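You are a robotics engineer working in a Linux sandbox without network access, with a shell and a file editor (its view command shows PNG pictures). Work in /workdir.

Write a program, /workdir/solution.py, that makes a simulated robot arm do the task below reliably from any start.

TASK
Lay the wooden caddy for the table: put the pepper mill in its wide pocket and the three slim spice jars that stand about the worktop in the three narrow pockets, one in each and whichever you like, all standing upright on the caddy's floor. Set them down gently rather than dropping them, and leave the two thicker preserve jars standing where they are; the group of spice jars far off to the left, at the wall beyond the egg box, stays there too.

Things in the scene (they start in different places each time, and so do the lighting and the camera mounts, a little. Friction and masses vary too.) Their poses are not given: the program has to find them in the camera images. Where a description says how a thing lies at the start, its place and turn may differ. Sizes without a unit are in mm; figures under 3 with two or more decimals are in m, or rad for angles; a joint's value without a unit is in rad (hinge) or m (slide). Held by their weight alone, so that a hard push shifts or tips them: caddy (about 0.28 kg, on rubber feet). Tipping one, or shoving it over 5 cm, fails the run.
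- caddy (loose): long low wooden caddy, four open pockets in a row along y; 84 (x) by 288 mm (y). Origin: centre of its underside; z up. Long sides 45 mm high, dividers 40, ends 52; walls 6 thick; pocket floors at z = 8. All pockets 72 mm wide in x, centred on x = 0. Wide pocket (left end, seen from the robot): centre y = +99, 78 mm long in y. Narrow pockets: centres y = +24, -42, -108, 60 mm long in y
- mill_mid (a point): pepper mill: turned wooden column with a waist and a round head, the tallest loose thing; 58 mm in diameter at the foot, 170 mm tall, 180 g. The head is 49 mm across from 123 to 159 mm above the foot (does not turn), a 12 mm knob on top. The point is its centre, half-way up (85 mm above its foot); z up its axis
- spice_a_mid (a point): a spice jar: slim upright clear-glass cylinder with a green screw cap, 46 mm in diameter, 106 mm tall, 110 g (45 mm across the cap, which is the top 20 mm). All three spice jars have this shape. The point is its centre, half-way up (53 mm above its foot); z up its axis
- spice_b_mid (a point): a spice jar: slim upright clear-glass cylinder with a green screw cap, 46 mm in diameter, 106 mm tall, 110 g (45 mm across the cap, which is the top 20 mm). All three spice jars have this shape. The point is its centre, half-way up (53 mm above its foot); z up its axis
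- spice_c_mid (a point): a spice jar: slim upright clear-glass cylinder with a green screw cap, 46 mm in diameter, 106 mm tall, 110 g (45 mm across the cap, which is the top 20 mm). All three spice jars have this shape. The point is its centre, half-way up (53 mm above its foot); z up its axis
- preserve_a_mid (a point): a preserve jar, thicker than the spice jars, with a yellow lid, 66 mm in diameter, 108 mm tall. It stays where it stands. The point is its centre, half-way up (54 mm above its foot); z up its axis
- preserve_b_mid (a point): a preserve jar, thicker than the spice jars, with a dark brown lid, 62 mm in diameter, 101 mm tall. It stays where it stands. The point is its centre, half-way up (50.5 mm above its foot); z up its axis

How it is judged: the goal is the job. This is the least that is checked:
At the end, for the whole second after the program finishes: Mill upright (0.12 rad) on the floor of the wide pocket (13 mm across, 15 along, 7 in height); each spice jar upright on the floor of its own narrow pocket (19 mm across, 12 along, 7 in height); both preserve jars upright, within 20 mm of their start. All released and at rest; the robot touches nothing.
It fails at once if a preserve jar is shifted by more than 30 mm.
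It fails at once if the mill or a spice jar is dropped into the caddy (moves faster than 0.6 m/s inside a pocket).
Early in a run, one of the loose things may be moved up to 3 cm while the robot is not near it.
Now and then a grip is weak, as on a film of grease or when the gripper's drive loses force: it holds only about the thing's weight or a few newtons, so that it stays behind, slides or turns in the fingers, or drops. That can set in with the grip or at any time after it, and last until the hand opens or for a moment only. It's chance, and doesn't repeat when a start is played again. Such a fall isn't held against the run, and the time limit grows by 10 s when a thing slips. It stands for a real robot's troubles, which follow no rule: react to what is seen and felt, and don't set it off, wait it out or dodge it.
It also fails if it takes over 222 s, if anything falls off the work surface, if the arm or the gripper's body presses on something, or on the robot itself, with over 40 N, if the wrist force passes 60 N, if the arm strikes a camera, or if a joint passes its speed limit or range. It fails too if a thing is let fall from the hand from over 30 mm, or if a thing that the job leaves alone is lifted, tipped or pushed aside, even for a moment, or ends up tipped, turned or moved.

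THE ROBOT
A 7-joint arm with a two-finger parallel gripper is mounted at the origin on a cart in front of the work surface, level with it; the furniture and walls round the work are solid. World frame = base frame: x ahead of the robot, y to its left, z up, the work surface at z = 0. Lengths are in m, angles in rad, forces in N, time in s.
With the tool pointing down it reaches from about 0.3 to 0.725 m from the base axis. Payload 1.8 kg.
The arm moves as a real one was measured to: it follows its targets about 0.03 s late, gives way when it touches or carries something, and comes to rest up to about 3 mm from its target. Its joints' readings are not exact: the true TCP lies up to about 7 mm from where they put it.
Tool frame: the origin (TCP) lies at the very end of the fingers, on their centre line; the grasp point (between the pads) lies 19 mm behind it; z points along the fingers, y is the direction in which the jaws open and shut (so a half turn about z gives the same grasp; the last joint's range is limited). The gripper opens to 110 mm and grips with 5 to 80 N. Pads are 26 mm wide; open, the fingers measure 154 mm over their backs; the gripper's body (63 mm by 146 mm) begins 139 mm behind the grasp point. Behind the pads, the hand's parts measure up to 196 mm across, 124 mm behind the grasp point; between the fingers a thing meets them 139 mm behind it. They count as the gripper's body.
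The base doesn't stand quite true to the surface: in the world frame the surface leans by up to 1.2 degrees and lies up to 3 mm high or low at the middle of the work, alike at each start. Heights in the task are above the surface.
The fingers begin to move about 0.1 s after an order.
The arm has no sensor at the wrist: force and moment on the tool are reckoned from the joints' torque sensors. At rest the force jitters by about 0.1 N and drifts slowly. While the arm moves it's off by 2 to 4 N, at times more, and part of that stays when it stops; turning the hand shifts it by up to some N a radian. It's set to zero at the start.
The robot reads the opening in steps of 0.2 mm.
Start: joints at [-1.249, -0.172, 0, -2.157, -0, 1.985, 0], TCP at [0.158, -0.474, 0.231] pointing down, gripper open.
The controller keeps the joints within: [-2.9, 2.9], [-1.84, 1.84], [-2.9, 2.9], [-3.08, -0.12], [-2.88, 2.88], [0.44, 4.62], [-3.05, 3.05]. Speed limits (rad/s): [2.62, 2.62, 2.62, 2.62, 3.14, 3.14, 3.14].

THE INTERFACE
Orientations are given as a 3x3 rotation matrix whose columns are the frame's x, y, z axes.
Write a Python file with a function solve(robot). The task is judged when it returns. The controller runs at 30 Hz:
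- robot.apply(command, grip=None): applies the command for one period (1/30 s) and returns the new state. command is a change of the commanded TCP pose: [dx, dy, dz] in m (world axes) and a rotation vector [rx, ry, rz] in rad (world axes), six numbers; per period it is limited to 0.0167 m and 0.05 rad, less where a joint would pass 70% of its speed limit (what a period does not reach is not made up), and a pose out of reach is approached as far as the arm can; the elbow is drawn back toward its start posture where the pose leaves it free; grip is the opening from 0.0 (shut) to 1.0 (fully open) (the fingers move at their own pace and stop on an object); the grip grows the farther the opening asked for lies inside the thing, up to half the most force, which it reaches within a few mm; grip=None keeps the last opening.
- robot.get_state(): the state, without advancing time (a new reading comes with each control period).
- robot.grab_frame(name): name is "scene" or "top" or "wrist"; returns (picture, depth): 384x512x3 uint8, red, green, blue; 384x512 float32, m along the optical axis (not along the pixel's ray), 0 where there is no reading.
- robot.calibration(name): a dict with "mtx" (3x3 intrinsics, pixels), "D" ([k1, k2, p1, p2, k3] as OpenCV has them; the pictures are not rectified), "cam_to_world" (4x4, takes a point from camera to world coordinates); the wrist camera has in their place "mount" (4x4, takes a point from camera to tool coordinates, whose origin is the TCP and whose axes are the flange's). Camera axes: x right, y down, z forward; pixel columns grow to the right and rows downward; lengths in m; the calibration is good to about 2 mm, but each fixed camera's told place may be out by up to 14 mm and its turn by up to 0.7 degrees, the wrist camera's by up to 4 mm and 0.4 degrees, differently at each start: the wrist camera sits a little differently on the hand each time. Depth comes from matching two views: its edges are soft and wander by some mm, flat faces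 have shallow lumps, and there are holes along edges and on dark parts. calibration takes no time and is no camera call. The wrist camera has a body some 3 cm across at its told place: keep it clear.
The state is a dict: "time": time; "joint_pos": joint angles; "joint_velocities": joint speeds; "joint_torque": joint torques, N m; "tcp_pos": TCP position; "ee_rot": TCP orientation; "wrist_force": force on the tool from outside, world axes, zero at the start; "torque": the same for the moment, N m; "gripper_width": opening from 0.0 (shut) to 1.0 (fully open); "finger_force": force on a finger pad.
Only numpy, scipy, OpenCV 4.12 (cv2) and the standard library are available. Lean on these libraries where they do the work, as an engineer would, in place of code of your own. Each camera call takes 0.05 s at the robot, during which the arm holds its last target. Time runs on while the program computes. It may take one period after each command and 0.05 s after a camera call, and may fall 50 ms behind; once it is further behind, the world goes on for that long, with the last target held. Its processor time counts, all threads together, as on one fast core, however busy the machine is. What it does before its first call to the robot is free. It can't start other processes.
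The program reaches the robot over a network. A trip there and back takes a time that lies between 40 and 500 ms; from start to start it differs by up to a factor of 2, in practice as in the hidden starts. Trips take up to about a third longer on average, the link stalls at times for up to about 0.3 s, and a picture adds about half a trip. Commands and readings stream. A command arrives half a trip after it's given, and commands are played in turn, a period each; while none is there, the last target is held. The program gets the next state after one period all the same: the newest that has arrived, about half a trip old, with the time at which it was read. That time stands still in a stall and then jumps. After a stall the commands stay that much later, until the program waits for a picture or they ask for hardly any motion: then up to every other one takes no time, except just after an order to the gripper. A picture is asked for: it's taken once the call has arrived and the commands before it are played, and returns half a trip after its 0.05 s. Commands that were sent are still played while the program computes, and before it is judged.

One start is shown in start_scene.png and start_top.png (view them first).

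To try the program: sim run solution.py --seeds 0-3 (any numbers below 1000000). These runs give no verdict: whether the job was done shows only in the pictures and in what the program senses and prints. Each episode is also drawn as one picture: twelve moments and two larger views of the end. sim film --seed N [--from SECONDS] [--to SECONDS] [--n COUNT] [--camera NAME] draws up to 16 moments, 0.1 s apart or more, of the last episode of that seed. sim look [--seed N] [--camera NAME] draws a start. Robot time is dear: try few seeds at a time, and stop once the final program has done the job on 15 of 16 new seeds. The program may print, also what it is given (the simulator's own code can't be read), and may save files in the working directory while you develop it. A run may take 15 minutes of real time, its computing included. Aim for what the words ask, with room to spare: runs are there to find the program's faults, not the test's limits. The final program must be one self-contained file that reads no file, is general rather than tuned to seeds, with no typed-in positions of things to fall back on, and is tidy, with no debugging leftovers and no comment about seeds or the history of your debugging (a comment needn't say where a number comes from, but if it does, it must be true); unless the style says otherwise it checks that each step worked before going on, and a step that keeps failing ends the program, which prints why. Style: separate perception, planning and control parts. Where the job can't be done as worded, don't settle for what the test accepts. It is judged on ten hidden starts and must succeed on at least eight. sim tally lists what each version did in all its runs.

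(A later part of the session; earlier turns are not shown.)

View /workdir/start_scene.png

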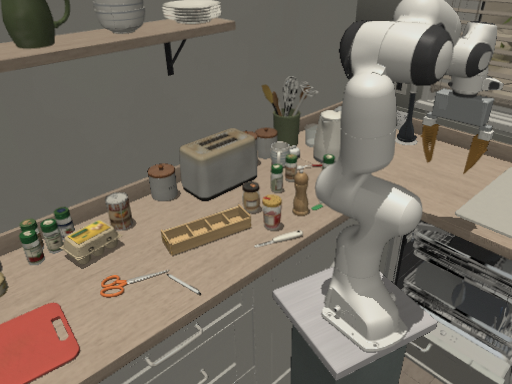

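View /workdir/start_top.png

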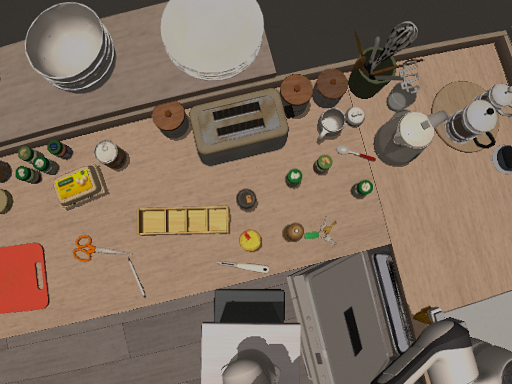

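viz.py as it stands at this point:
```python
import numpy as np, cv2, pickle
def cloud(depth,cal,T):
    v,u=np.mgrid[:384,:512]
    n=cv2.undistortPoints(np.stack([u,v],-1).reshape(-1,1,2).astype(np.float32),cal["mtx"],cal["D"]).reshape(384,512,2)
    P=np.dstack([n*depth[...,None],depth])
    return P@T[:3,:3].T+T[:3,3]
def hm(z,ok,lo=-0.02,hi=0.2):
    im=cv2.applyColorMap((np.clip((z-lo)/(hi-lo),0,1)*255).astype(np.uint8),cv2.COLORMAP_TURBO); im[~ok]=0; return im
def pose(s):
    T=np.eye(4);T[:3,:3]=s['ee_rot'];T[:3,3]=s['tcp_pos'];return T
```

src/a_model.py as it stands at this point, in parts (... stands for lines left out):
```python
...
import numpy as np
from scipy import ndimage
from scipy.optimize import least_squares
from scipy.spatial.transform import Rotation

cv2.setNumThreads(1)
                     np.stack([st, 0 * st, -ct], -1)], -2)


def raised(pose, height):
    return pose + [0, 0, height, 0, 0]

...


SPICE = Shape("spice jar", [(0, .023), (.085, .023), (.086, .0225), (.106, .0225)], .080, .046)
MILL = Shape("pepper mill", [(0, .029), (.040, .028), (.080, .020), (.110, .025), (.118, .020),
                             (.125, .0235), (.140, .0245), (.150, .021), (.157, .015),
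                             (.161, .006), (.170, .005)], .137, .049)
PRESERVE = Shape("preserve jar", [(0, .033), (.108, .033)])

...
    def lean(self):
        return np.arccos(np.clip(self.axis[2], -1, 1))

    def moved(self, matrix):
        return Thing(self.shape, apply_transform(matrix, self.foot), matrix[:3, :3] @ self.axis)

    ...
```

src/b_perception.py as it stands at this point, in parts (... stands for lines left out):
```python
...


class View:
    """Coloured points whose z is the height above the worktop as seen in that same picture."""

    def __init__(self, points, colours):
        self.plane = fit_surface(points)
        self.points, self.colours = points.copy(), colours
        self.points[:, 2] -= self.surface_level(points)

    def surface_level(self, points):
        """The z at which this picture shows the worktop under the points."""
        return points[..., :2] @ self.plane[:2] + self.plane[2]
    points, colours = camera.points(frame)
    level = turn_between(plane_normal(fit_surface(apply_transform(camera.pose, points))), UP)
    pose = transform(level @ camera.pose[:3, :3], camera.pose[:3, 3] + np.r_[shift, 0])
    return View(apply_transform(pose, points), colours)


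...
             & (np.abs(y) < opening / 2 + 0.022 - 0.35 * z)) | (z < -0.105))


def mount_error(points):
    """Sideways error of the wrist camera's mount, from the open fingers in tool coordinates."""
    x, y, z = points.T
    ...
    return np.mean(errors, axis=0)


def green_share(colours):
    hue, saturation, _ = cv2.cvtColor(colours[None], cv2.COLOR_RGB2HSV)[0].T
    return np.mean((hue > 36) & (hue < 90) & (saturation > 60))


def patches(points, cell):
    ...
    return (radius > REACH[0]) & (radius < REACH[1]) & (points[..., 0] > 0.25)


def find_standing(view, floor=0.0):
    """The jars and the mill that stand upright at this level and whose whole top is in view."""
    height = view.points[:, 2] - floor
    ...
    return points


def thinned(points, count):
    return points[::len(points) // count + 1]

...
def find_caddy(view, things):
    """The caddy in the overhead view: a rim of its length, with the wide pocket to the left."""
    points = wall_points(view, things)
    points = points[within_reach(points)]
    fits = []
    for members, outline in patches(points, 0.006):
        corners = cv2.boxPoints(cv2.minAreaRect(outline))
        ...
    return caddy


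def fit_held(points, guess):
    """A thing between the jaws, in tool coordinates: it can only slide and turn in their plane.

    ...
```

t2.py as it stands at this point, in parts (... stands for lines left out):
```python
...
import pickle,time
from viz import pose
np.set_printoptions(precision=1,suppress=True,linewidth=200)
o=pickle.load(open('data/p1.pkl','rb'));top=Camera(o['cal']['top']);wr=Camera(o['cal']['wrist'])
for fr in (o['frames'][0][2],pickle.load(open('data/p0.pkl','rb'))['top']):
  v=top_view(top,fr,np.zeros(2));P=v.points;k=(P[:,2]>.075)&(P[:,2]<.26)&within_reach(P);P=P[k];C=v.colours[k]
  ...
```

```bash
cd /workdir; python3 - <<'E'
import re
p='src/a_model.py';s=open(p).read()
s=s.replace("from scipy.spatial.transform","from scipy.spatial import cKDTree\nfrom scipy.spatial.transform")
s=s.replace('''MILL = Shape("pepper mill", [(0, .029), (.040, .028), (.080, .020), (.110, .025), (.118, .020),
                             (.125, .0235), (.140, .0245), (.150, .021), (.157, .015),
                             (.161, .006), (.170, .005)], .137, .049)''','''MILL = Shape("pepper mill", [(0, .029), (.012, .027), (.045, .024), (.078, .018), (.104, .021),
                             (.110, .024), (.118, .020), (.128, .023), (.140, .0245), (.150, .020),
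                             (.157, .014), (.161, .006), (.170, .005)], .137, .049)''')
s=s.replace('''def raised(pose''','''def hand_transform(pose):
    return transform(hand_rotation(pose), pose[:3])


def raised(pose''')
s=s.replace('''    def moved(self, matrix):''','''    @property
    def pitch(self):
        """For a thing in tool coordinates: the hand's tilt at which it is upright."""
        return np.arctan2(self.axis[0], -self.axis[2])

    def moved(self, matrix):''')
open(p,'w').write(s)
p='src/b_perception.py';s=open(p).read()
s=s.replace('''    """Coloured points whose z is the height above the worktop as seen in that same picture."""

    def __init__(self, points, colours):
        self.plane = fit_surface(points)
''','''    """Coloured points whose z is the height above the worktop as seen in that same picture.

    blur is how much narrower than it is the top of a thing may look.
    """

    def __init__(self, points, colours, blur):
        self.plane, self.blur = fit_surface(points), blur
''')
s=s.replace("return View(apply_transform(pose, points), colours)","return View(apply_transform(pose, points), colours, blur=0.027)")
s=s.replace('''def mount_error(''','''def wrist_view(camera, frame, tool, opening):
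    """The wrist picture without the hand."""
    points, colours = camera.points(frame)
    points = apply_transform(camera.pose, points)
    keep = ~on_fingers(points, opening)
    return View(apply_transform(tool, points[keep]), colours[keep], blur=0.008)


def mount_error(''')
a=s.index("def find_standing");b=s.index("def thinned")
s=s[:a]+'''def find_standing(view):
    """The jars and the mill that stand upright and whose whole top is in view."""
    height = view.points[:, 2]
    tall = (height > 0.08) & (height < 0.26) & (np.abs(view.points[:, :2]).max(1) < 0.9)
    points, colours, height = view.points[tall], view.colours[tall], height[tall]
    things = []
    for members, _ in patches(points, view.blur / 8 + 0.001):
        top = np.percentile(height[members], 85)
        crown = members[height[members] > top - 0.025]
        if 0.140 < top < 0.180:
            shape, width = MILL, 0.049
        elif not 0.090 < top < 0.124:
            continue
        elif green_share(colours[crown]) > 0.12:
            shape, width = SPICE, 0.045
        else:
            shape, width = PRESERVE, 0.064
        outline = cv2.convexHull(points[crown, :2].astype(np.float32) * 1000)
        short, long = np.sort(cv2.minAreaRect(outline)[1]) / 1000
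        if short > width - view.blur and long < width + 0.012:
            moments = cv2.moments(outline)
            foot = np.array([moments["m10"], moments["m01"], 0]) / moments["m00"] / 1000
            if within_reach(foot):
                things.append(Thing(shape, foot))
    return things


def apart_from(points, things, gap):
    """Which of the points lie farther than the gap from all the things."""
    apart = np.ones(len(points), bool)
    for thing in things:
        apart &= thing.distance(points) > gap
    return apart


def wall_points(view, things):
    """Points at the height of the caddy's rim that belong to none of the things."""
    points = view.points[(view.points[:, 2] > 0.024) & (view.points[:, 2] < 0.06)]
    return points[apart_from(points, things, 0.008)]


'''+s[b:]
s=s.replace('''    points = points[within_reach(points)]
    fits''','''    tall = view.points[(view.points[:, 2] > 0.075) & (view.points[:, 2] < 0.26)]
    points = points[within_reach(points)]
    points = points[cKDTree(tall[:, :2]).query(points[:, :2])[0] > 0.02]
    fits''')
a=s.index("def fit_held")
s=s[:a]+'''def fit_held(view, tool, guess, others, caddy):
    """The thing between the jaws, in tool coordinates, or None if it is not seen there.

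    It can only slide and turn in the plane of the pads.
    """
    points = view.points[view.points[:, 2] > 0.018]
    local = apply_transform(np.linalg.inv(tool), points + np.outer(view.surface_level(points), UP))
    pivot = guess.shape.grasp_height
    grasped = guess.foot + pivot * guess.axis
    between = (np.abs(local[:, 1]) < 0.017) & (np.linalg.norm(local - grasped, axis=1) < pivot)
    points, local = thinned(points[between], 1500), thinned(local[between], 1500)
    sample = local[apart_from(points, others, 0.006) & ~on_caddy(points, caddy)]
    if len(sample) < 300:
        return None

    def thing(values):
        axis = np.array([np.sin(values[2]), 0, -np.cos(values[2])])
        return Thing(guess.shape, np.array([values[0], 0, values[1]]) - pivot * axis, axis)

    def fit(slide, turn):
        return least_squares(lambda values: thing(values).surface_distance(sample),
                             [grasped[0], grasped[2] + slide, guess.pitch + turn], loss="cauchy",
                             f_scale=0.002, x_scale=[1, 1, 20], max_nfev=25)

    for starts in ([(0, 0)], [(0.025, 0), (0.01, 0.5), (0.01, -0.5)]):
        held = thing(min((fit(*start) for start in starts), key=lambda result: result.cost).x)
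        if np.mean(np.abs(held.surface_distance(sample)) < 0.005) > 0.85:
            return held
    return None


def on_caddy(points, caddy):
    return (caddy.wall_distance(points) < 0.009) & (points[:, 2] < Caddy.HEIGHT + 0.005)


def fit_free(points, colours, shape):
    """A thing in any attitude that explains the points, or None."""
    sample = thinned(points, 700)
    direction = np.linalg.svd(sample[:, :2] - sample[:, :2].mean(0), full_matrices=False)[2][0]
    along, across = np.r_[direction, 0], np.array([-direction[1], direction[0], 0])
    middle = (np.percentile(sample, 2, axis=0) + np.percentile(sample, 98, axis=0)) / 2

    def thing(values):
        lean, side = values[3:]
        axis = np.cos(side) * (np.cos(lean) * UP + np.sin(lean) * along) + np.sin(side) * across
        return Thing(shape, values[:3] - axis * shape.height / 2, axis)

    def fit(lean):
        depth = abs(np.cos(lean)) * shape.height / 2 + abs(np.sin(lean)) * shape.radius
        start = np.r_[middle[:2], np.percentile(sample[:, 2], 98) - depth, lean, 0]
        return least_squares(lambda values: thing(values).surface_distance(sample), start,
                             loss="cauchy", f_scale=0.003, x_scale=[1, 1, 1, 20, 20], max_nfev=30)

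    found = thing(min(map(fit, (0, 0.7, -0.7, 1.57, -1.57)), key=lambda result: result.cost).x)
    if np.mean(np.abs(found.surface_distance(sample)) < 0.006) < 0.75:
        return None
    if shape is SPICE and found.lean > 0.8:
        offset = (points - found.centre) @ found.axis
        top, bottom = (green_share(colours[sign * offset > 0.034]) for sign in (1, -1))
        if bottom > top:
            found = Thing(shape, found.foot + found.axis * shape.height, -found.axis)
    return found


def find_loose(view, shape, others, caddy, clutter):
    """A thing that has got away: the largest heap of points that nothing known explains."""
    height = view.points[:, 2]
    index = np.flatnonzero((height > 0.02) & (height < 0.2) & within_reach(view.points))
    points = view.points[index]
    index = index[apart_from(points, others, view.blur / 2 + 0.003) & ~on_caddy(points, caddy)
                  & (clutter.distance(points) > 0.004)]
    points, colours = view.points[index], view.colours[index]
    heaps = [members for members, outline in patches(points, 0.005)
             if cv2.contourArea(outline) > 0.025 ** 2]
    if not heaps:
        return None
    members = max(heaps, key=len)
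    return fit_free(points[members], colours[members], shape)


def bare_spots(view, radius):
    """Places where the view shows nothing but worktop within the radius."""
    cell, origin, size = 0.005, np.array([0.25, -0.6]), (110, 240)
    i, j = np.floor((view.points[:, :2] - origin) / cell).astype(int).T
    inside = (i >= 0) & (i < size[0]) & (j >= 0) & (j < size[1])
    count, total = np.zeros(size), np.zeros(size)
    np.add.at(count, (i[inside], j[inside]), 1)
    np.add.at(total, (i[inside], j[inside]), view.points[inside, 2])
    bare = (count > 0) & (np.abs(total) < 0.003 * count)
    room = ndimage.distance_transform_edt(np.pad(bare, 1))[1:-1, 1:-1] * cell
    spots = origin + (np.argwhere(room[::6, ::6] > radius) * 6 + 0.5) * cell
    return [np.r_[spot, 0] for spot in spots]


'''
s=s.replace('''def green_share(colours):
''','''def green_share(colours):
    if len(colours) == 0:
        return 0.0
''')
open(p,'w').write(s)
E
cat > src/c_planning.py <<'E'
# ======================================================================================
# Planning
# ======================================================================================

# Modified Denavit-Hartenberg parameters (a, d, alpha) of the arm.
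LINKS = [(0, .333, 0), (0, 0, -np.pi / 2), (0, .316, np.pi / 2), (.0825, 0, np.pi / 2),
         (-.0825, .384, -np.pi / 2), (0, 0, np.pi / 2), (.088, 0, np.pi / 2)]
TOOL_LENGTH = 0.3483        # from the last joint to the TCP
JOINT_RANGE = np.array([[-2.9, 2.9], [-1.84, 1.84], [-2.9, 2.9], [-3.08, -0.12], [-2.88, 2.88],
                        [0.44, 4.62], [-3.05, 3.05]]) + [0.2, -0.2]
HOVER = 0.03                # height of the fingertips, or a held foot, above what is below
LEAST_CLEARANCE = 0.012     # on a route, unless one of its ends is tighter
GOOD_CLEARANCE = 0.035


def joint_frames(joints):
    """Frames of the seven joints, (N, 7, 4, 4), for N sets of joint angles."""
    frames = np.empty((len(joints), 7, 4, 4))
    frame = np.eye(4)
    for i, (a, d, alpha) in enumerate(LINKS):
        c, s, ca, sa = np.cos(joints[:, i]), np.sin(joints[:, i]), np.cos(alpha), np.sin(alpha)
        link = np.tile([[0, 0, 0, a], [0, 0, -sa, -d * sa], [0, 0, ca, d * ca], [0, 0, 0, 1]],
                       (len(joints), 1, 1))
        link[:, :3, 0] = np.stack([c, s * ca, s * sa], -1)
        link[:, :3, 1] = np.stack([-s, c * ca, c * sa], -1)
        frames[:, i] = frame = frame @ link
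    return frames


def arm_spheres(frames):
    """Centres (N, S, 3) and radii of spheres round the forearm and the wrist."""
    elbow, wrist, axis = frames[:, 3, :3, 3], frames[:, 5, :3, 3], frames[:, 5, :3, 2]
    centres = [elbow + share * (wrist - elbow) for share in (0, 0.3, 0.6)]
    centres += [wrist, wrist + 0.06 * axis, wrist - 0.06 * axis]
    return np.stack(centres, 1), np.array([0.09, 0.08, 0.08, 0.065, 0.06, 0.06])


def track(joints, paths, surface):
    """Follows paths (N, K, 5) as the arm's controller would, with the elbow drawn upright.

    Returns whether each can be followed, and the joint frames (N, K, 7, 4, 4) along it.
    """
    positions = apply_transform(surface, paths[..., :3])
    rotations = surface[:3, :3] @ hand_rotation(paths)
    joints = np.tile(joints, (len(paths), 1))
    followed = np.ones(len(paths), bool)
    frames, history = joint_frames(joints), []

    def miss(k):
        tool = frames[:, 6, :3]
        tcp = tool[..., 3] + TOOL_LENGTH * tool[..., 2]
        turn = 0.5 * np.cross(tool[..., :3], rotations[:, k], axis=1).sum(2)
        return tcp, np.c_[positions[:, k] - tcp, turn]

    for k in range(paths.shape[1]):
        tcp, error = miss(k)
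        axes = frames[:, :, :3, 2]
        columns = np.concatenate([np.cross(axes, tcp[:, None] - frames[:, :, :3, 3]), axes], 2)
        jacobian = columns.transpose(0, 2, 1)
        posture = joints * [0, 0, -0.15, 0, 0, 0, 0]
        error = error[..., None] - jacobian @ posture[..., None]
        step = columns @ np.linalg.solve(jacobian @ columns + 1e-4 * np.eye(6), error)
        joints = np.clip(joints + posture + step[..., 0], *JOINT_RANGE.T)
        frames = joint_frames(joints)
        followed &= np.all(np.abs(miss(k)[1]) < [0.008] * 3 + [0.03] * 3, axis=1)
        history.append(frames)
    return followed, np.stack(history, 1)


def hand_spheres(opening):
    """Rows (x, y, z, radius), in tool coordinates, round the fingers, body, camera and flange."""
    finger = [(0.008, -0.014, 0.015), (0.011, -0.032, 0.017), (0.013, -0.052, 0.019),
              (0.016, -0.075, 0.021), (0.020, -0.100, 0.024), (0.022, -0.135, 0.030)]
    spheres = [(0, side * (opening / 2 + y), z, r) for side in (1, -1) for y, z, r in finger]
    spheres += [(0, y, z, 0.044) for y in (-0.05, 0, 0.05) for z in (-0.18, -0.22)]
    spheres += [(0.074, 0, -0.23, 0.035), (0, 0, -0.28, 0.055), (0, 0, -0.34, 0.055),
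                (0, 0, -0.385, 0.055)]
    return np.array(spheres)


def outline_spheres(held):
    """Rows (x, y, z, 0) on the outline of a held thing, in tool coordinates."""
    angles = np.linspace(0, 2 * np.pi, 8, endpoint=False)[:, None]
    jaws = np.array([0, 1, 0])
    ring = held.shape.radius * (np.cos(angles) * jaws + np.sin(angles) * np.cross(jaws, held.axis))
    points = np.vstack([held.foot + share * held.shape.height * held.axis + ring
                        for share in (0, 0.45, 0.9)])
    return np.c_[points, np.zeros(len(points))]


class Clutter:
    """Distance to the furniture and to all that is not part of the job, from the overhead view."""
    CELL, SIZE, UNCERTAINTY = 0.0125, (80, 128, 68), 0.012

    def __init__(self, view, job_parts, joints):
        self.origin = np.array([0.0, -0.8, 0.0])
        frames = joint_frames(joints[None])[0]
        chain = np.vstack([np.zeros(3), frames[:, :3, 3], frames[6, :3] @ [0, 0, TOOL_LENGTH, 1]])
        arm = np.linspace(chain[:-1], chain[1:], 8).reshape(-1, 3)
        points = view.points[view.points[:, 2] > 0.022]
        points = points[apart_from(points, job_parts, 0.022)]
        points = points[cKDTree(arm).query(points)[0] > 0.2]
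        index = np.round((points - self.origin) / self.CELL).astype(int)
        counts = np.zeros(self.SIZE, int)
        np.add.at(counts, tuple(index[np.all((index >= 0) & (index < self.SIZE), axis=1)].T), 1)
        solid = (counts > 0) & (ndimage.uniform_filter(27.0 * counts, 3) > 5.5)
        # Low things reach down to the worktop; high ones, such as the shelf, are slabs.
        low = int(0.45 / self.CELL)
        solid[..., :low] = np.logical_or.accumulate(solid[..., low - 1::-1], axis=2)[..., ::-1]
        for _ in range(2):
            solid[..., :-1] |= solid[..., 1:].copy()
        self._field = ndimage.distance_transform_edt(~solid) * self.CELL - self.UNCERTAINTY

    def distance(self, points):
        index = np.moveaxis((points - self.origin) / self.CELL, -1, 0)
        return ndimage.map_coordinates(self._field, index, order=1, mode="nearest")


def resample(paths, spacing):
    """Poses at even steps along polylines (N, W, 5), and the polylines' lengths."""
    legs = np.linalg.norm(np.diff(paths, axis=1) * [1, 1, 1, 0.12, 0.25], axis=2)
    marks = np.c_[np.zeros(len(paths)), np.cumsum(legs + 1e-9, axis=1)]
    lengths = marks[:, -1]
    at = lengths[:, None] * np.linspace(0, 1, int(lengths.max() / spacing) + 2)
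    shares = np.clip((at[:, :, None] - marks[:, None, :-1]) / (legs[:, None] + 1e-9), 0, 1)
    return paths[:, :1] + shares @ np.diff(paths, axis=1), lengths


def candidate_routes(start, goal):
    """Polylines (N, 5, 5) that rise, cross over by way of one point, and come down."""
    span = goal[:2] - start[:2]
    ahead = unit(span) if np.linalg.norm(span) > 0.01 else np.array([1.0, 0.0])
    left = np.array([-ahead[1], ahead[0]])
    ways = [start[:2] + share * span + offset * left for share in (0.05, 0.3, 0.5, 0.7, 0.95)
            for offset in (0, -0.04, 0.04, -0.08, 0.08, -0.12, 0.12, -0.18, 0.18)]
    routes = []
    for way in ways:
        first, second = np.linalg.norm(way - start[:2]), np.linalg.norm(goal[:2] - way)
        angles = start[3:] + (goal[3:] - start[3:]) * (first + 1e-3) / (first + second + 2e-3)
        for extra in (0, 0.03, 0.06, 0.12):
            z = max(start[2], goal[2]) + extra
            for z_start in {start[2], z}:
                for z_goal in {goal[2], z}:
                    routes.append([start, [*start[:2], z_start, *start[3:]], [*way, z, *angles],
                                   [*goal[:2], z_goal, *goal[3:]], goal])
    return np.array(routes)


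def corners(route):
    """The route's waypoints after the start, without those where it does not turn."""
    kept = [route[0]]
    for pose, following in zip(route[1:], route[2:]):
        before, after = np.linalg.norm(pose - kept[-1]), np.linalg.norm(following - pose)
        if before + after - np.linalg.norm(following - kept[-1]) > 1e-4:
            kept.append(pose)
    return kept[1:] + [route[-1]]


class Planner:
    """Chooses among poses and routes for the arm as it is now, among the given obstacles."""

    def __init__(self, arm, clutter, obstacles, opening, held=None):
        self.start, self.joints, self.surface = arm.pose, arm.joints, arm.surface
        self.clutter, self.obstacles, self.held = clutter, obstacles, held
        self.hand = hand_spheres(opening)
        self.body = np.vstack([self.hand, outline_spheres(held)]) if held else self.hand

    def _gap(self, centres, radii):
        gap = np.minimum(self.clutter.distance(centres), centres[..., 2])
        low = centres[..., 2] - radii < 0.24
        for obstacle in self.obstacles:
            gap[low] = np.minimum(gap[low], obstacle.distance(centres[low]))
        return (gap - radii).min(-1)

    def clearance(self, poses, spheres):
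        centres = spheres[:, :3] @ np.swapaxes(hand_rotation(poses), -1, -2) + poses[..., None, :3]
        return self._gap(centres, spheres[:, 3])

    def _arm_clearance(self, frames):
        centres, radii = arm_spheres(frames.reshape(-1, 7, 4, 4))
        centres = apply_transform(np.linalg.inv(self.surface), centres)
        return self._gap(centres, radii).reshape(frames.shape[:-3])

    def rate(self, options):
        """Clearance of each option (N, W, 5) from its last but one pose to its last.

        The poses before lead up to it; an option that the arm cannot follow rates -1.
        """
        options = np.asarray(options)
        rating = self.clearance(np.linspace(options[:, -2], options[:, -1], 7), self.hand).min(0)
        rating = np.minimum(rating, self.clearance(options[:, -2], self.body))
        free = np.flatnonzero(rating > 0)
        if len(free):
            starts = np.tile(self.start, (len(free), 1, 1))
            paths, _ = resample(np.concatenate([starts, options[free]], 1), 0.02)
            followed, frames = track(self.joints, paths, self.surface)
            arm = self._arm_clearance(frames[:, -3:]).min(1)
            rating[free] = np.where(followed, np.minimum(rating[free], arm), -1)
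        return rating

    def route(self, goal):
        """Waypoints of a short, low and roomy way to the goal."""
        ends = self.clearance(np.array([self.start, goal]), self.body)
        least = min(LEAST_CLEARANCE, ends.min() - 0.002)
        routes = candidate_routes(self.start, goal)
        costs = resample(routes, 1.0)[1] + (2.0 if self.held else 0.3) * routes[:, 2, 2]
        costs += 0.04 * np.array([len(corners(route)) for route in routes])
        order = np.argsort(costs)
        best_cost, best = np.inf, None
        for batch in np.split(order, range(8, len(order), 48)):
            if costs[batch[0]] >= best_cost:
                break
            batch = batch[self.clearance(resample(routes[batch], 0.06)[0], self.body).min(1) > least]
            if len(batch) == 0:
                continue
            paths, lengths = resample(routes[batch], 0.015)
            gaps = self.clearance(paths, self.body)
            totals = costs[batch] + lengths * self._risk(paths, gaps).mean(1)
            good = np.flatnonzero((gaps.min(1) > least) & (totals < best_cost))
            if len(good) == 0:
                continue
            followed, frames = track(self.joints, paths[good], self.surface)
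            arm = self._arm_clearance(frames)
            good = good[followed & (arm.min(1) > np.minimum(least, arm[:, [0, -1]].min(1) - 0.002))]
            if len(good):
                winner = good[np.argmin(totals[good])]
                best_cost, best = totals[winner], routes[batch[winner]]
        if best is None:
            raise Failure(f"no free way to {np.round(goal[:3], 2)}")
        return corners(best)

    def _risk(self, paths, gaps):
        """Cost per metre of passing close to things, and of carrying a load over them."""
        risk = 12 * np.maximum(1 - gaps / GOOD_CLEARANCE, 0) ** 2
        if self.held:
            below = paths[..., :3] * [1, 1, 0] + [0, 0, 0.03]
            for obstacle in self.obstacles:
                risk += 1.5 * (obstacle.distance(below) < 0.03)
        return risk


def yaws_round(position, yaws):
    """All the turns of these yaws that the last joint might reach at this position."""
    bearing = np.arctan2(position[1], position[0])
    return [yaw + 2 * np.pi * turns for yaw in yaws for turns in (-1, 0, 1)
            if abs(yaw + 2 * np.pi * turns - bearing) < 3.6]


def grasp_pose(thing, yaw, tilt):
    pose = np.r_[thing.foot + thing.axis * thing.shape.grasp_height, yaw, tilt]
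    pose = backed_off(pose, -GRASP_DEPTH)
    lowest = 0.007 + PAD_HALF_WIDTH * abs(np.sin(tilt))
    return backed_off(pose, max(lowest - pose[2], 0) / np.cos(tilt))


def grasp_options(thing):
    """Pairs (pose to start from, grasp) and, for each, the hand's tilt once the thing is upright."""
    if thing.lean < 0.05:
        yaws = yaws_round(thing.foot, np.arange(-np.pi, np.pi, np.pi / 12))
        grasps = [grasp_pose(thing, yaw, 0.0) for yaw in yaws]
        rise = thing.shape.height + HOVER - thing.shape.grasp_height + GRASP_DEPTH
        return np.array([[raised(grasp, rise), grasp] for grasp in grasps]), np.zeros(len(grasps))
    heading = np.arctan2(thing.axis[1], thing.axis[0])
    options, pitches = [], []
    for sign, facing in ((-1, heading), (1, heading + np.pi)):
        for slant in np.linspace(0, min(thing.lean, 0.9), 4):
            for yaw in yaws_round(thing.foot, [facing]):
                grasp = grasp_pose(thing, yaw, sign * slant)
                options.append([backed_off(grasp, 0.085), grasp])
                pitches.append(sign * (slant - thing.lean))
    return np.array(options), np.array(pitches)


def setting_pose(held, foot, yaw):
    """The hand pose at which the held thing stands upright with its foot at this place."""
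    pose = np.array([0, 0, 0, yaw, held.pitch])
    pose[:3] = foot - hand_rotation(pose) @ held.foot
    return pose


E
cat > src/d_control.py <<'E'
# ======================================================================================
# Control
# ======================================================================================

RATE = 30
FAST, CARRY, SLOW, CREEP = 0.35, 0.22, 0.10, 0.02       # peak speeds, m/s
TURN_SPEED, TILT_SPEED = 1.3, 0.6                       # rad/s
GRIP_OPENING = 0.030        # well inside every thing, for the full grip
BUMP_FORCE = 14.0


class Slip(Failure):
    """The thing is not, or no longer, in the hand."""


class Bump(Failure):
    """The hand or its load has met something on the way."""


class Arm:
    """Streams smooth motions to the robot and watches the force and the grip meanwhile."""

    def __init__(self, robot):
        self.robot = robot
        self.state = robot.get_state()
        self.surface = np.eye(4)        # takes surface coordinates to the base's
        self.holding = False
        self.pose = np.zeros(5)
        self.accept_position()

    @property
    def joints(self):
        return np.asarray(self.state["joint_pos"])

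    @property
    def opening(self):
        return self.state["gripper_width"] * FULL_OPENING

    @property
    def force(self):
        return np.asarray(self.state["wrist_force"])

    @property
    def tool(self):
        """The tool frame as the joints' readings put it."""
        return np.linalg.inv(self.surface) @ transform(self.state["ee_rot"], self.state["tcp_pos"])

    def accept_position(self):
        """Counts further motion from where the arm has come to rest, clear of all things."""
        tool = self.tool
        turn = np.arctan2(tool[0, 1], -tool[1, 1]) - self.pose[3]
        yaw = self.pose[3] + (turn + np.pi) % (2 * np.pi) - np.pi
        self.pose = np.r_[tool[:3, 3], yaw, np.arctan2(tool[2, 0], -tool[2, 2])]
        self._command = self.surface @ tool
        self.rest_force = self.force

    def _step(self, pose, opening=None):
        target = self.surface @ hand_transform(pose)
        turn = Rotation.from_matrix(target[:3, :3] @ self._command[:3, :3].T).as_rotvec()
        grip = None if opening is None else min(opening / FULL_OPENING, 1.0)
        self.state = self.robot.apply(np.r_[target[:3, 3] - self._command[:3, 3], turn], grip)
        self._command, self.pose = target, pose

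    def _trouble(self):
        if self.holding and self.opening < GRIP_OPENING + 0.003:
            return Slip("the thing has slipped out of the hand")
        if np.linalg.norm(self.force - self.rest_force) > BUMP_FORCE:
            return Bump("the hand has met something")
        return None

    def move(self, goal, speed, guarded=True):
        """Goes straight to the goal; a guarded move brakes and raises on a slip or a bump."""
        start = self.pose
        change = goal - start
        time = max(np.linalg.norm(change[:3]) / speed, abs(change[3]) / TURN_SPEED,
                   abs(change[4]) / TILT_SPEED)
        time = max(time * np.pi / 2, 2.0 * np.sqrt(np.linalg.norm(change[:3])), 0.15)
        phase, pace, trouble = 0.0, 1.0, None
        while phase < 1 and pace > 0:
            phase = min(phase + pace / (time * RATE), 1)
            self._step(start + change * (1 - np.cos(np.pi * phase)) / 2)
            trouble = trouble or (guarded and self._trouble())
            if trouble:
                pace -= 0.25
        if trouble:
            raise trouble

    def follow(self, waypoints, speed):
        for pose in waypoints:
            self.move(pose, speed)

    def dwell(self, time):
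        for _ in range(round(time * RATE)):
            self._step(self.pose)

    def set_opening(self, opening, time=0.0):
        """Orders the fingers to this opening, spread over the time."""
        for width in np.linspace(self.opening, opening, round(time * RATE) + 2)[1:]:
            self._step(self.pose, width)

    def picture(self, camera, settle=0.2):
        """A frame taken once all commands are played; the state is then up to date as well."""
        self.dwell(settle)
        frame = self.robot.grab_frame(camera)
        self.state = self.robot.get_state()
        return frame


E
cat > src/e_job.py <<'E'
# ======================================================================================
# The job
# ======================================================================================

ATTEMPTS = 6                # for each thing
JAW_ROOM = 0.024            # the jaws open this much wider than the thing
SURVEY_HEIGHT = 0.24
MATCH_RADIUS = 0.045        # a thing seen this near to where one is expected is that thing


def nearest_match(thing, seen):
    alike = [other for other in seen if other.shape is thing.shape]
    gaps = [np.linalg.norm(other.foot[:2] - thing.foot[:2]) for other in alike]
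    return alike[np.argmin(gaps)] if gaps and min(gaps) < MATCH_RADIUS else None


class Job:
    """Keeps track of the scene and takes the things to the caddy one by one."""

    def __init__(self, robot):
        self.arm = Arm(robot)
        self.top, self.wrist = (Camera(robot.calibration(name)) for name in ("top", "wrist"))
        self.top_shift = np.zeros(2)
        self.things, self.caddy, self.clutter = [], None, None
        self.placed = {}                # pocket's place along the caddy -> thing
        self.held = None                # the thing in the hand, in tool coordinates
        self.held_fit = None            # how the camera last saw it, with the camera's bias

    def run(self):
        self.survey()
        while len(self.placed) < 4:
            self.put_away(self.next_thing())
        self.report("the caddy is laid")

    def report(self, message):
        print(f"{self.arm.state['time']:6.1f} s  {message}")

    # ---- looking ----------------------------------------------------------------------

    def others(self, thing):
        return [other for other in self.things if other is not thing]

    def look(self, touching=False, settle=0.2):
        frame = self.arm.picture("wrist", settle)
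        if not touching:
            self.arm.accept_position()
        return wrist_view(self.wrist, frame, self.arm.tool, self.arm.opening)

    def look_from_top(self):
        return top_view(self.top, self.arm.picture("top", settle=0), self.top_shift)

    def update_standing(self, view, things, tolerance=0.0):
        """Moves these things to where the view shows them; returns those that it shows."""
        seen, shown = find_standing(view), []
        for thing in things:
            match = nearest_match(thing, seen)
            if match and thing.lean < 0.05:
                shown.append(thing)
                if np.linalg.norm(match.foot[:2] - thing.foot[:2]) > tolerance:
                    thing.foot = np.r_[match.foot[:2], thing.foot[2]]
        return shown

    def update_caddy(self, view, search):
        caddy, share = fit_caddy(wall_points(view, self.things), self.caddy, search)
        if share < 0.7:
            raise Failure("the caddy is not seen where it should be")
        self.caddy = caddy

    def survey(self):
        """Finds everything from above, then ties that picture to what the wrist camera sees."""
        for _ in range(4):
            view = self.look_from_top()
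            self.things = find_standing(view)
            shapes = [thing.shape for thing in self.things]
            if [shapes.count(shape) for shape in (SPICE, MILL, PRESERVE)] == [3, 1, 2]:
                break
        if shapes.count(SPICE) != 3 or shapes.count(MILL) != 1:
            raise Failure(f"expected three spice jars and a mill, saw {[s.name for s in shapes]}")
        self.caddy = find_caddy(view, self.things)
        self.clutter = Clutter(view, [*self.things, self.caddy], self.arm.joints)

        feet = np.array([thing.foot[:2] for thing in self.things])
        crowding = np.minimum(np.linalg.norm(feet[:, None] - feet, axis=2), 0.2).sum(1)
        spots = [feet[np.argmin(crowding)], np.array([self.caddy.x, self.caddy.y])]
        shifts = []
        for number, index in enumerate(np.argsort([spot[1] for spot in spots])):
            self.go_to_view(spots[index])
            if number == 0:
                self.calibrate()
            view = self.look(settle=0.1)
            seen = find_standing(view)
            shifts += [match.foot[:2] - thing.foot[:2] for thing in self.things
                       if (match := nearest_match(thing, seen))]
            if index == 1:
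                self.update_caddy(view, 0.055)
                shifts.append([self.caddy.x, self.caddy.y] - spots[1])
        self.top_shift = np.median(shifts, axis=0)
        self.clutter.origin[:2] += self.top_shift
        for thing in self.things:
            thing.foot[:2] += self.top_shift

    def calibrate(self):
        """Corrects the wrist camera's mount on the fingers and leans the frame to the worktop."""
        frame = self.arm.picture("wrist")
        points, _ = self.wrist.points(frame)
        self.wrist.pose[:3, 3] -= mount_error(apply_transform(self.wrist.pose, points))
        plane = wrist_view(self.wrist, frame, self.arm.tool, self.arm.opening).plane
        self.arm.surface = transform(turn_between(UP, plane_normal(plane)), [0, 0, plane[2]])
        self.arm.accept_position()

    # ---- moving -----------------------------------------------------------------------

    def planner(self, opening, without=None):
        obstacles = [*self.others(without), self.caddy]
        return Planner(self.arm, self.clutter, obstacles, opening, self.held)

    def go_to_view(self, spot):
        """Puts the wrist camera well above the spot, with the hand on the robot's side of it."""
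        bearing = np.arctan2(spot[1], spot[0])
        poses = np.array([[*(spot - back * unit(spot)), SURVEY_HEIGHT - lower, bearing, 0]
                          for back, lower in ((0.06, 0), (0.1, 0), (0.14, 0), (0.06, 0.04), (0.2, 0))])
        planner = self.planner(FULL_OPENING)
        rating = np.minimum(planner.rate(np.stack([poses, poses], 1)), GOOD_CLEARANCE)
        self.arm.set_opening(FULL_OPENING)
        self.arm.follow(planner.route(poses[np.argmax(rating)]), FAST)

    # ---- one thing --------------------------------------------------------------------

    def next_thing(self):
        """The nearest thing with room for the fingers; the tall mill rather late."""
        waiting = [thing for thing in self.things
                   if thing.shape is not PRESERVE and thing not in self.placed.values()]
        self.update_standing(self.look_from_top(), [thing for thing in self.things if thing not in
                                                    self.placed.values()], tolerance=0.01)

        def merit(thing):
            planner = self.planner(thing.shape.grip_width + JAW_ROOM, without=thing)
            room = planner.clearance(grasp_options(thing)[0][:, 1], planner.hand).max()
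            return (50 * min(room, 0.018) - 0.5 * (thing.shape is MILL)
                    - 0.5 * np.linalg.norm(thing.foot[:2] - self.arm.pose[:2]))

        return max(waiting, key=merit)

    def free_pockets(self, thing):
        pockets = [Caddy.WIDE] if thing.shape is MILL else Caddy.NARROW
        return [pocket for pocket in pockets if pocket not in self.placed]

    def put_away(self, thing):
        for attempt in range(ATTEMPTS):
            try:
                if attempt:
                    self.recover(thing)
                    if self.note_if_placed(thing):
                        return
                self.pick(thing)
                if abs(self.held.pitch) > 0.3:
                    self.stand_on_worktop(thing)
                    self.pick(thing)
                self.insert(thing, self.free_pockets(thing)[0])
                if self.note_if_placed(thing):
                    return
                raise Failure("it does not stand in its pocket")
            except Failure as failure:
                self.report(f"{thing.shape.name}: {failure}")
        raise Failure(f"the {thing.shape.name} is not in the caddy after {ATTEMPTS} attempts")

    def note_if_placed(self, thing):
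        for pocket in self.free_pockets(thing):
            x, y = self.caddy.local(thing.foot)
            if thing.lean < 0.05 and abs(x) < 0.017 and abs(y - pocket) < 0.013:
                self.placed[pocket] = thing
                self.report(f"{thing.shape.name} placed, {1000 * x:+.1f} mm across and "
                            f"{1000 * (y - pocket):+.1f} mm along from the pocket's centre")
                return True
        return False

    def locate(self, thing, view):
        """Updates the thing's pose from a view, whether it stands or not; False if not seen."""
        others = self.others(thing)
        self.update_standing(view, [other for other in others if other not in self.placed.values()])
        found = find_loose(view, thing.shape, others, self.caddy, self.clutter)
        if found is None:
            return False
        standing = nearest_match(found, find_standing(view))
        if standing and found.lean < 0.2:
            found = standing
            found.foot[2] = Caddy.FLOOR if self.caddy.distance(found.foot) < 0 else 0.0
        thing.foot, thing.axis = found.foot, found.axis
        return True

    def choose_grasp(self, thing, planner):
        """A roomy grasp that needs little turning, and after which the thing can be set down."""
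        options, pitches = grasp_options(thing)
        rating = planner.rate(options)
        yaws = options[:, 1, 3]
        turning = np.abs(yaws - self.arm.pose[3]) + np.abs(yaws - self.caddy.yaw - np.pi / 2)
        merit = 200 * np.minimum(rating, 0.025) - 0.25 * turning - 3 * np.abs(pitches)
        for index in np.argsort(-merit):
            if rating[index] > 0.002:
                return options[index]
        raise Failure("there is no room to grasp it")

    def pick(self, thing):
        """Goes above the thing, finds it exactly, grips it and lifts it a little."""
        opening = thing.shape.grip_width + JAW_ROOM
        for _ in range(4):
            above, _ = self.choose_grasp(thing, self.planner(opening, without=thing))
            route = self.planner(opening).route(above)
            self.arm.set_opening(opening)
            self.arm.follow(route, FAST)
            view = self.look()
            if not self.locate(thing, view):
                raise Failure("it is not seen under the hand")
            planner = self.planner(opening, without=thing)
            options, _ = grasp_options(thing)
            above, grasp = options[np.argmin(np.abs(options[:, 0, 3:] - above[3:]).sum(1))]
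            if (np.linalg.norm((above - self.arm.pose) * [1, 1, 1, 0.1, 0.1]) < 0.015
                    and planner.rate([[above, grasp]])[0] > 0.002):
                break
        else:
            raise Failure("the hand does not come to rest above it")

        level = view.surface_level(thing.foot)
        self.arm.move(raised(above, level), SLOW)
        self.arm.move(raised(grasp, level), SLOW)
        self.arm.set_opening(GRIP_OPENING, time=0.35)
        view = self.look(touching=True, settle=0.35)
        if abs(self.arm.opening - thing.shape.grip_width) > 0.012:
            raise Slip("the fingers have not closed on it")
        held = Thing(thing.shape, thing.foot + level * UP, thing.axis)
        held = held.moved(np.linalg.inv(self.arm.tool))
        # The pads centre the thing between them.
        self.held = Thing(thing.shape, held.foot * [1, 0, 1], unit(held.axis * [1, 0, 1]))
        self.held_fit = fit_held(view, self.arm.tool, self.held, self.others(thing), self.caddy)
        if self.held_fit is None:
            raise Slip("it is not seen between the fingers")
        self.arm.holding = True
        way_out = thing.axis if thing.lean < 1.0 else UP
        self.arm.move(self.arm.pose + np.r_[(Caddy.HEIGHT + HOVER) * way_out, 0, 0], 0.15)

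    def check_hold(self, thing, view):
        """Follows the thing's sliding and turning in the hand; returns how far its foot went."""
        fit = fit_held(view, self.arm.tool, self.held_fit, self.others(thing), self.caddy)
        if fit is None or self.arm.opening < GRIP_OPENING + 0.003:
            raise Slip("the thing has slipped out of the hand")
        turn = Rotation.from_rotvec([0, self.held_fit.pitch - fit.pitch, 0]).as_matrix()
        held = self.held.moved(transform(turn, fit.foot - turn @ self.held_fit.foot))
        slip = np.linalg.norm(held.foot - self.held.foot)
        if slip > 0.002:
            self.report(f"{thing.shape.name} has moved {1000 * slip:.0f} mm in the hand")
            self.held, self.held_fit = held, fit
        thing.foot, thing.axis = self.held.moved(self.arm.tool).foot, UP.copy()
        return slip

    def carry(self, thing, feet, yaws, lift):
        """Takes the thing to the lift's height above one of these places; returns place and yaw."""
        planner = self.planner(thing.shape.grip_width + JAW_ROOM, without=thing)
        choices = [(foot, yaw) for foot in feet for yaw in yaws_round(foot, yaws)]
        poses = np.array([setting_pose(self.held, foot, yaw) for foot, yaw in choices])
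        rating = planner.rate(np.stack([raised(poses, lift), poses], 1))
        effort = np.linalg.norm((poses - self.arm.pose) * [1, 1, 0, 0.1, 0], axis=1)
        best = np.argmax(40 * np.minimum(rating, 0.015) - effort)
        if rating[best] < 0.002:
            raise Failure("there is no room to set it down")
        self.arm.follow(planner.route(raised(poses[best], lift)), CARRY)
        return choices[best]

    def insert(self, thing, pocket):
        """Carries the thing to its pocket, lines it up by sight and sets it down there."""
        lift = Caddy.HEIGHT + HOVER - Caddy.FLOOR
        across = [self.caddy.yaw + np.pi / 2, self.caddy.yaw - np.pi / 2]
        _, yaw = self.carry(thing, [self.caddy.pocket(pocket)], across, lift)
        for _ in range(4):
            view = self.look()
            self.check_hold(thing, view)
            self.update_caddy(view, 0.035)
            floor = self.caddy.pocket(pocket)
            floor[2] += view.surface_level(floor)
            above = raised(setting_pose(self.held, floor, yaw), lift)
            if np.linalg.norm((above - self.arm.pose) * [1, 1, 0.5, 0, 0.15]) < 0.008:
                break
            self.arm.move(above, SLOW)
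        else:
            raise Failure("it does not line up with the pocket")

        # Stop just below the rim, where a miss would press only lightly.
        self.arm.move(raised(above, -0.015), SLOW)
        self.arm.move(raised(above, Caddy.DIVIDER_HEIGHT - 0.004 - Caddy.FLOOR - lift), SLOW)
        view = self.look(touching=True)
        if self.arm.force[2] - self.arm.rest_force[2] > 5.0:
            raise Bump("it has come down on the caddy's rim")
        self.arm.accept_position()
        self.check_hold(thing, view)
        self.set_down(thing, floor, yaw)

    def stand_on_worktop(self, thing):
        """Stands the held thing on a bare spot, to be gripped afresh."""
        raise Failure("not yet")

    def set_down(self, thing, floor, yaw):
        """Lowers the thing until the floor is felt, lets go, and looks at it from above."""
        self.arm.move(raised(setting_pose(self.held, floor, yaw), 0.004), 0.06)
        for press in (0.0025, 0.005, 0.008):
            self.arm.move(raised(setting_pose(self.held, floor, yaw), -press), CREEP)
            view = self.look(touching=True)
            felt = self.arm.force[2] - self.arm.rest_force[2] > 3.0
            self.check_hold(thing, view)
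            if felt:
                break
        if thing.foot[2] - floor[2] > 0.005:
            raise Bump("it has stopped above the floor")
        self.arm.move(raised(self.arm.pose, self.arm.tool[2, 3] - self.arm.pose[2]), CREEP, False)
        self.let_go(thing)
        if not self.locate(thing, self.look()):
            raise Failure("it is not seen where it was set down")

    def let_go(self, thing):
        """Opens the hand and draws it back clear of the thing."""
        self.arm.holding, self.held = False, None
        self.arm.set_opening(thing.shape.grip_width + JAW_ROOM, time=0.35)
        self.arm.dwell(0.25)
        rise = thing.shape.height + HOVER - thing.shape.grasp_height + GRASP_DEPTH
        self.arm.move(backed_off(self.arm.pose, rise), 0.15, guarded=False)

    def recover(self, thing):
        """After a failed step: gets the hand clear and empty, and finds the thing again."""
        self.arm.dwell(0.5)
        view = self.look(touching=True)
        if self.held and self.arm.opening > GRIP_OPENING + 0.003:
            raise Failure("still holding")
        self.let_go(thing)
        if not self.locate(thing, self.look()):
            raise Failure("lost")
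        self.report(f"found {thing}")


def solve(robot):
    job = Job(robot)
    try:
        job.run()
    except Failure as failure:
        job.report(f"stopped: {failure}")
E
cat > src/z_dev.py <<'E'


_solve = solve
def solve(robot):
    import pickle, traceback, time, os
    rec = {"frames": [], "log": []}
    class Tap:
        def apply(self, c, g=None):
            s = robot.apply(c, g); rec["log"].append((np.array(c), g, s)); return s
        def get_state(self): return robot.get_state()
        def calibration(self, n):
            rec[n] = robot.calibration(n); return robot.calibration(n)
        def grab_frame(self, n):
            f = robot.grab_frame(n); rec["frames"].append((n, f, robot.get_state())); return f
    try:
        _solve(Tap())
    except Exception:
        traceback.print_exc(file=__import__("sys").stdout)
    tag = "%04d" % int(abs(rec["top"]["cam_to_world"][0][3]) * 1e6 % 1e4)
    print("record", tag)
    pickle.dump(rec, open(f"/workdir/data/r{tag}.pkl", "wb"))
E
cat > build.sh <<'E'
cat src/a_model.py src/b_perception.py src/c_planning.py src/d_control.py src/e_job.py > solution.py
cat solution.py src/z_dev.py > dev.py
E
sh build.sh
cat > t3.py <<'E'
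from solution import *
import pickle,time
from viz import pose,hm
np.set_printoptions(precision=3,suppress=True,linewidth=200)
o=pickle.load(open('data/p1.pkl','rb'));top=Camera(o['cal']['top']);wr=Camera(o['cal']['wrist'])
T=time.process_time
t=T();v=top_view(top,o['frames'][0][2],np.zeros(2));th=find_standing(v);cad=find_caddy(v,th);print(T()-t)
print([(t.shape.name,t.foot) for t in th],cad)
s=o['frames'][0][3];t=T();cl=Clutter(v,[*th,cad],s['joint_pos']);print(T()-t)
cv2.imwrite('m.png',cv2.resize(np.vstack([np.hstack([hm(cl._field[::-1,::-1,k],cl._field[::-1,::-1,k]>0,0,.3) for k in ks]) for ks in((3,12,22),(36,46,56))]),None,fx=4,fy=4,interpolation=0))
for x in th:x.foot[:2]+=[.012,.005]
cad.x+=.012;cad.y+=.005;cl.origin[:2]+=[.012,.005]
for tag,n,f,s in o['frames'][2:]:
    v=wrist_view(wr,f,pose(s),s['gripper_width']*.11);ws=find_standing(v);t=T()
    cd,sh=fit_caddy(wall_points(v,th),cad,.035);t=T()-t
    print(tag,[(t.shape.name[:3],t.foot[:2]) for t in ws],np.array([cd.x,cd.y,cd.yaw]),round(sh,2),round(t,2))
    if tag[:3] in('jar','mil'):
        sp=SPICE if 'jar' in tag else MILL;me=min(th,key=lambda x:np.linalg.norm(x.foot[:2]-s['tcp_pos'][:2]));ot=[x for x in th if x is not me]
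        t=T();print('    loose',find_loose(v,sp,ot,cad,cl).__repr__()[-90:],round(T()-t,2))
        t=T();print('    held',fit_held(v,pose(s),Thing(sp,np.array([0,0,sp.grasp_height-.019]),-UP),ot,cad).__repr__()[-90:],round(T()-t,2))
class R:
    def get_state(self):return o['frames'][0][3]
arm=Arm(R());print(arm.pose)
for x in th:
    if x.shape is PRESERVE:continue
    t=T();pl=Planner(arm,cl,[y for y in th if y is not x]+[cad],.07);op,_=grasp_options(x);r=pl.rate(op);print(r,T()-t)
    t=T();print(Planner(arm,cl,th+[cad],.07).route(op[np.argmax(r),0]),T()-t)
E
OMP_NUM_THREADS=1 python3 t3.py
```

View /workdir/m.png

```text
0.19634312399999998
[('spice jar', array([ 0.481, -0.026,  0.   ])), ('pepper mill', array([ 0.549, -0.315,  0.   ])), ('spice jar', array([ 0.573, -0.171,  0.   ])), ('preserve jar', array([ 0.622, -0.246,  0.   ])), ('spice jar', array([ 0.61 , -0.046,  0.   ])), ('preserve jar', array([ 0.66 , -0.142,  0.   ]))] Caddy(x=np.float64(0.4731078572080036), y=np.float64(0.18821297595691844), yaw=np.float64(-0.1980814161264352))
0.16906906799999988
sv0 [('spi', array([ 0.495, -0.019])), ('spi', array([ 0.589, -0.163]))] [ 0.485  0.188 -0.22 ] 0.89 0.04
sv1 [('spi', array([ 0.495, -0.018])), ('spi', array([ 0.589, -0.163]))] [ 0.472  0.21  -0.18 ] 0.96 0.07
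sv2 [] [ 0.472  0.214 -0.181] 0.98 0.05
cad90 [] [ 0.469  0.216 -0.183] 0.99 0.07
cad0 [] [ 0.472  0.213 -0.183] 0.98 0.08
cad-90 [] [ 0.47   0.211 -0.18 ] 0.99 0.07
jar_h [('spi', array([ 0.494, -0.018])), ('spi', array([ 0.62 , -0.038]))] [ 0.47   0.207 -0.179] 0.95 0.06
    loose 7f7a04c06ba0>, foot=array([ 0.493, -0.02 ,  0.   ]), axis=array([-0.001,  0.003,  1.   ])) 0.12
    held  0x7f7a04c06ba0>, foot=array([0.008, 0.   , 0.051]), axis=array([ 0.028,  0.   , -1.   ])) 0.01
jar_h2 [('spi', array([ 0.493, -0.019])), ('spi', array([ 0.621, -0.037]))] [ 0.47   0.207 -0.174] 0.98 0.05
    loose  0x7f7a04c06ba0>, foot=array([ 0.493, -0.021,  0.   ]), axis=array([0.006, 0.003, 1.   ])) 0.07
    held  0x7f7a04c06ba0>, foot=array([0.017, 0.   , 0.047]), axis=array([-1.   ,  0.   , -0.012])) 0.02
jar_around [('spi', array([ 0.492, -0.019]))] [ 0.469  0.206 -0.167] 0.99 0.05
    loose 7f7a04c06ba0>, foot=array([ 0.493, -0.021,  0.   ]), axis=array([-0.01 ,  0.003,  1.   ])) 0.08
    held 7f7a04c06ba0>, foot=array([-0.004,  0.   ,  0.062]), axis=array([ 0.008,  0.   , -1.   ])) 0.01
jar_closed [] [ 0.469  0.206 -0.172] 0.98 0.07
    loose 7f7a04c06ba0>, foot=array([ 0.494, -0.021,  0.   ]), axis=array([-0.004, -0.002,  1.   ])) 0.11
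    held 7f7a04c06ba0>, foot=array([-0.004,  0.   ,  0.062]), axis=array([ 0.009,  0.   , -1.   ])) 0.02
jar_held [('spi', array([ 0.621, -0.037]))] [ 0.474  0.206 -0.213] 0.99 0.05
    loose 7f7a04c06ba0>, foot=array([ 0.494, -0.021,  0.05 ]), axis=array([-0.007,  0.   ,  1.   ])) 0.14
    held 7f7a04c06ba0>, foot=array([-0.003,  0.   ,  0.062]), axis=array([ 0.005,  0.   , -1.   ])) 0.02
jar_after [('spi', array([ 0.494, -0.018])), ('spi', array([ 0.622, -0.036]))] [ 0.471  0.207 -0.18 ] 0.96 0.07
    loose  0x7f7a04c06ba0>, foot=array([ 0.494, -0.02 ,  0.   ]), axis=array([0.001, 0.005, 1.   ])) 0.14
    held 7f7a04c06ba0>, foot=array([-0.004,  0.   ,  0.051]), axis=array([ 0.033,  0.   , -0.999])) 0.04
mill_h [('pep', array([ 0.564, -0.309])), ('spi', array([ 0.586, -0.165]))] [ 0.485  0.193 -0.198] 0.0 0.0
    loose 7f7a04c434d0>, foot=array([ 0.567, -0.307, -0.   ]), axis=array([-0.022, -0.009,  1.   ])) 0.13
    held  0x7f7a04c434d0>, foot=array([0.091, 0.   , 0.064]), axis=array([-0.958,  0.   , -0.286])) 0.09
mill_h2 [('pep', array([ 0.565, -0.308])), ('spi', array([ 0.585, -0.169]))] [ 0.485  0.193 -0.198] 0.0 0.0
    loose 7f7a04c434d0>, foot=array([ 0.568, -0.307, -0.   ]), axis=array([-0.029, -0.011,  1.   ])) 0.14
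    held None 0.09
mill_around [('pep', array([ 0.563, -0.308]))] [ 0.485  0.193 -0.198] 0.0 0.0
    loose 7f7a04c434d0>, foot=array([ 0.567, -0.307, -0.   ]), axis=array([-0.026, -0.016,  1.   ])) 0.14
    held 7f7a04c434d0>, foot=array([-0.005,  0.   ,  0.118]), axis=array([ 0.018,  0.   , -1.   ])) 0.02
mill_closed [] [ 0.485  0.193 -0.198] 0.0 0.0
    loose 7f7a04c434d0>, foot=array([ 0.568, -0.307, -0.   ]), axis=array([-0.025, -0.016,  1.   ])) 0.17
    held 7f7a04c434d0>, foot=array([-0.005,  0.   ,  0.118]), axis=array([ 0.018,  0.   , -1.   ])) 0.02
mill_held [] [ 0.485  0.193 -0.198] 0.0 0.0
    loose 7f7a04c434d0>, foot=array([ 0.567, -0.307,  0.049]), axis=array([-0.02 , -0.018,  1.   ])) 0.15
    held 7f7a04c434d0>, foot=array([-0.005,  0.   ,  0.118]), axis=array([ 0.016,  0.   , -1.   ])) 0.02
mill_after [('pep', array([ 0.564, -0.308])), ('spi', array([ 0.584, -0.166]))] [ 0.485  0.193 -0.198] 0.0 0.0
    loose 7f7a04c434d0>, foot=array([ 0.567, -0.306, -0.   ]), axis=array([-0.021, -0.017,  1.   ])) 0.14
    held None 0.1
[ 0.158 -0.473  0.23  -1.249 -0.002]
[-1.    -1.     0.019 -1.     0.024  0.031  0.04   0.042  0.042  0.048  0.043  0.033  0.024  0.018  0.017  0.019  0.024  0.031  0.04   0.042  0.042  0.048  0.043  0.033  0.024 -1.    -1.   ] 0.03291715600000078
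[array([ 0.493, -0.021,  0.136,  1.833,  0.   ])] 0.06064204699999998
[ 0.035  0.045  0.056  0.062  0.053  0.043  0.033  0.025  0.02   0.019  0.021  0.027  0.035  0.045  0.056  0.062  0.053  0.043  0.033  0.025  0.02  -1.     0.019 -1.    -1.    -1.    -1.   ] 0.028592745000000086
[array([ 0.561, -0.31 ,  0.2  ,  0.785,  0.   ])] 0.052019946000000594
[-1.    -1.    -0.005 -0.009 -0.008 -0.     0.007 -0.002 -0.007 -0.005  0.002  0.012  0.016  0.004 -0.005 -0.009 -0.008 -0.     0.007 -0.002 -0.007 -0.005  0.002 -1.     0.012 -1.    -1.   ] 0.02778487800000029
[array([ 0.179, -0.458,  0.23 , -1.198, -0.002]), array([ 0.585, -0.166,  0.136, -0.262,  0.   ])] 0.049947376999999626
[-1.    -1.     0.011 -1.     0.009  0.013  0.007 -0.    -0.006 -0.006 -0.005  0.001  0.009  0.019  0.018  0.011  0.009  0.013  0.007 -0.    -0.006 -0.006 -0.005  0.001  0.009 -1.    -1.   ] 0.03399716900000005
[array([ 0.181, -0.452,  0.23 , -1.198, -0.002]), array([ 0.622, -0.041,  0.136, -0.262,  0.   ])] 0.059433833000000824
```

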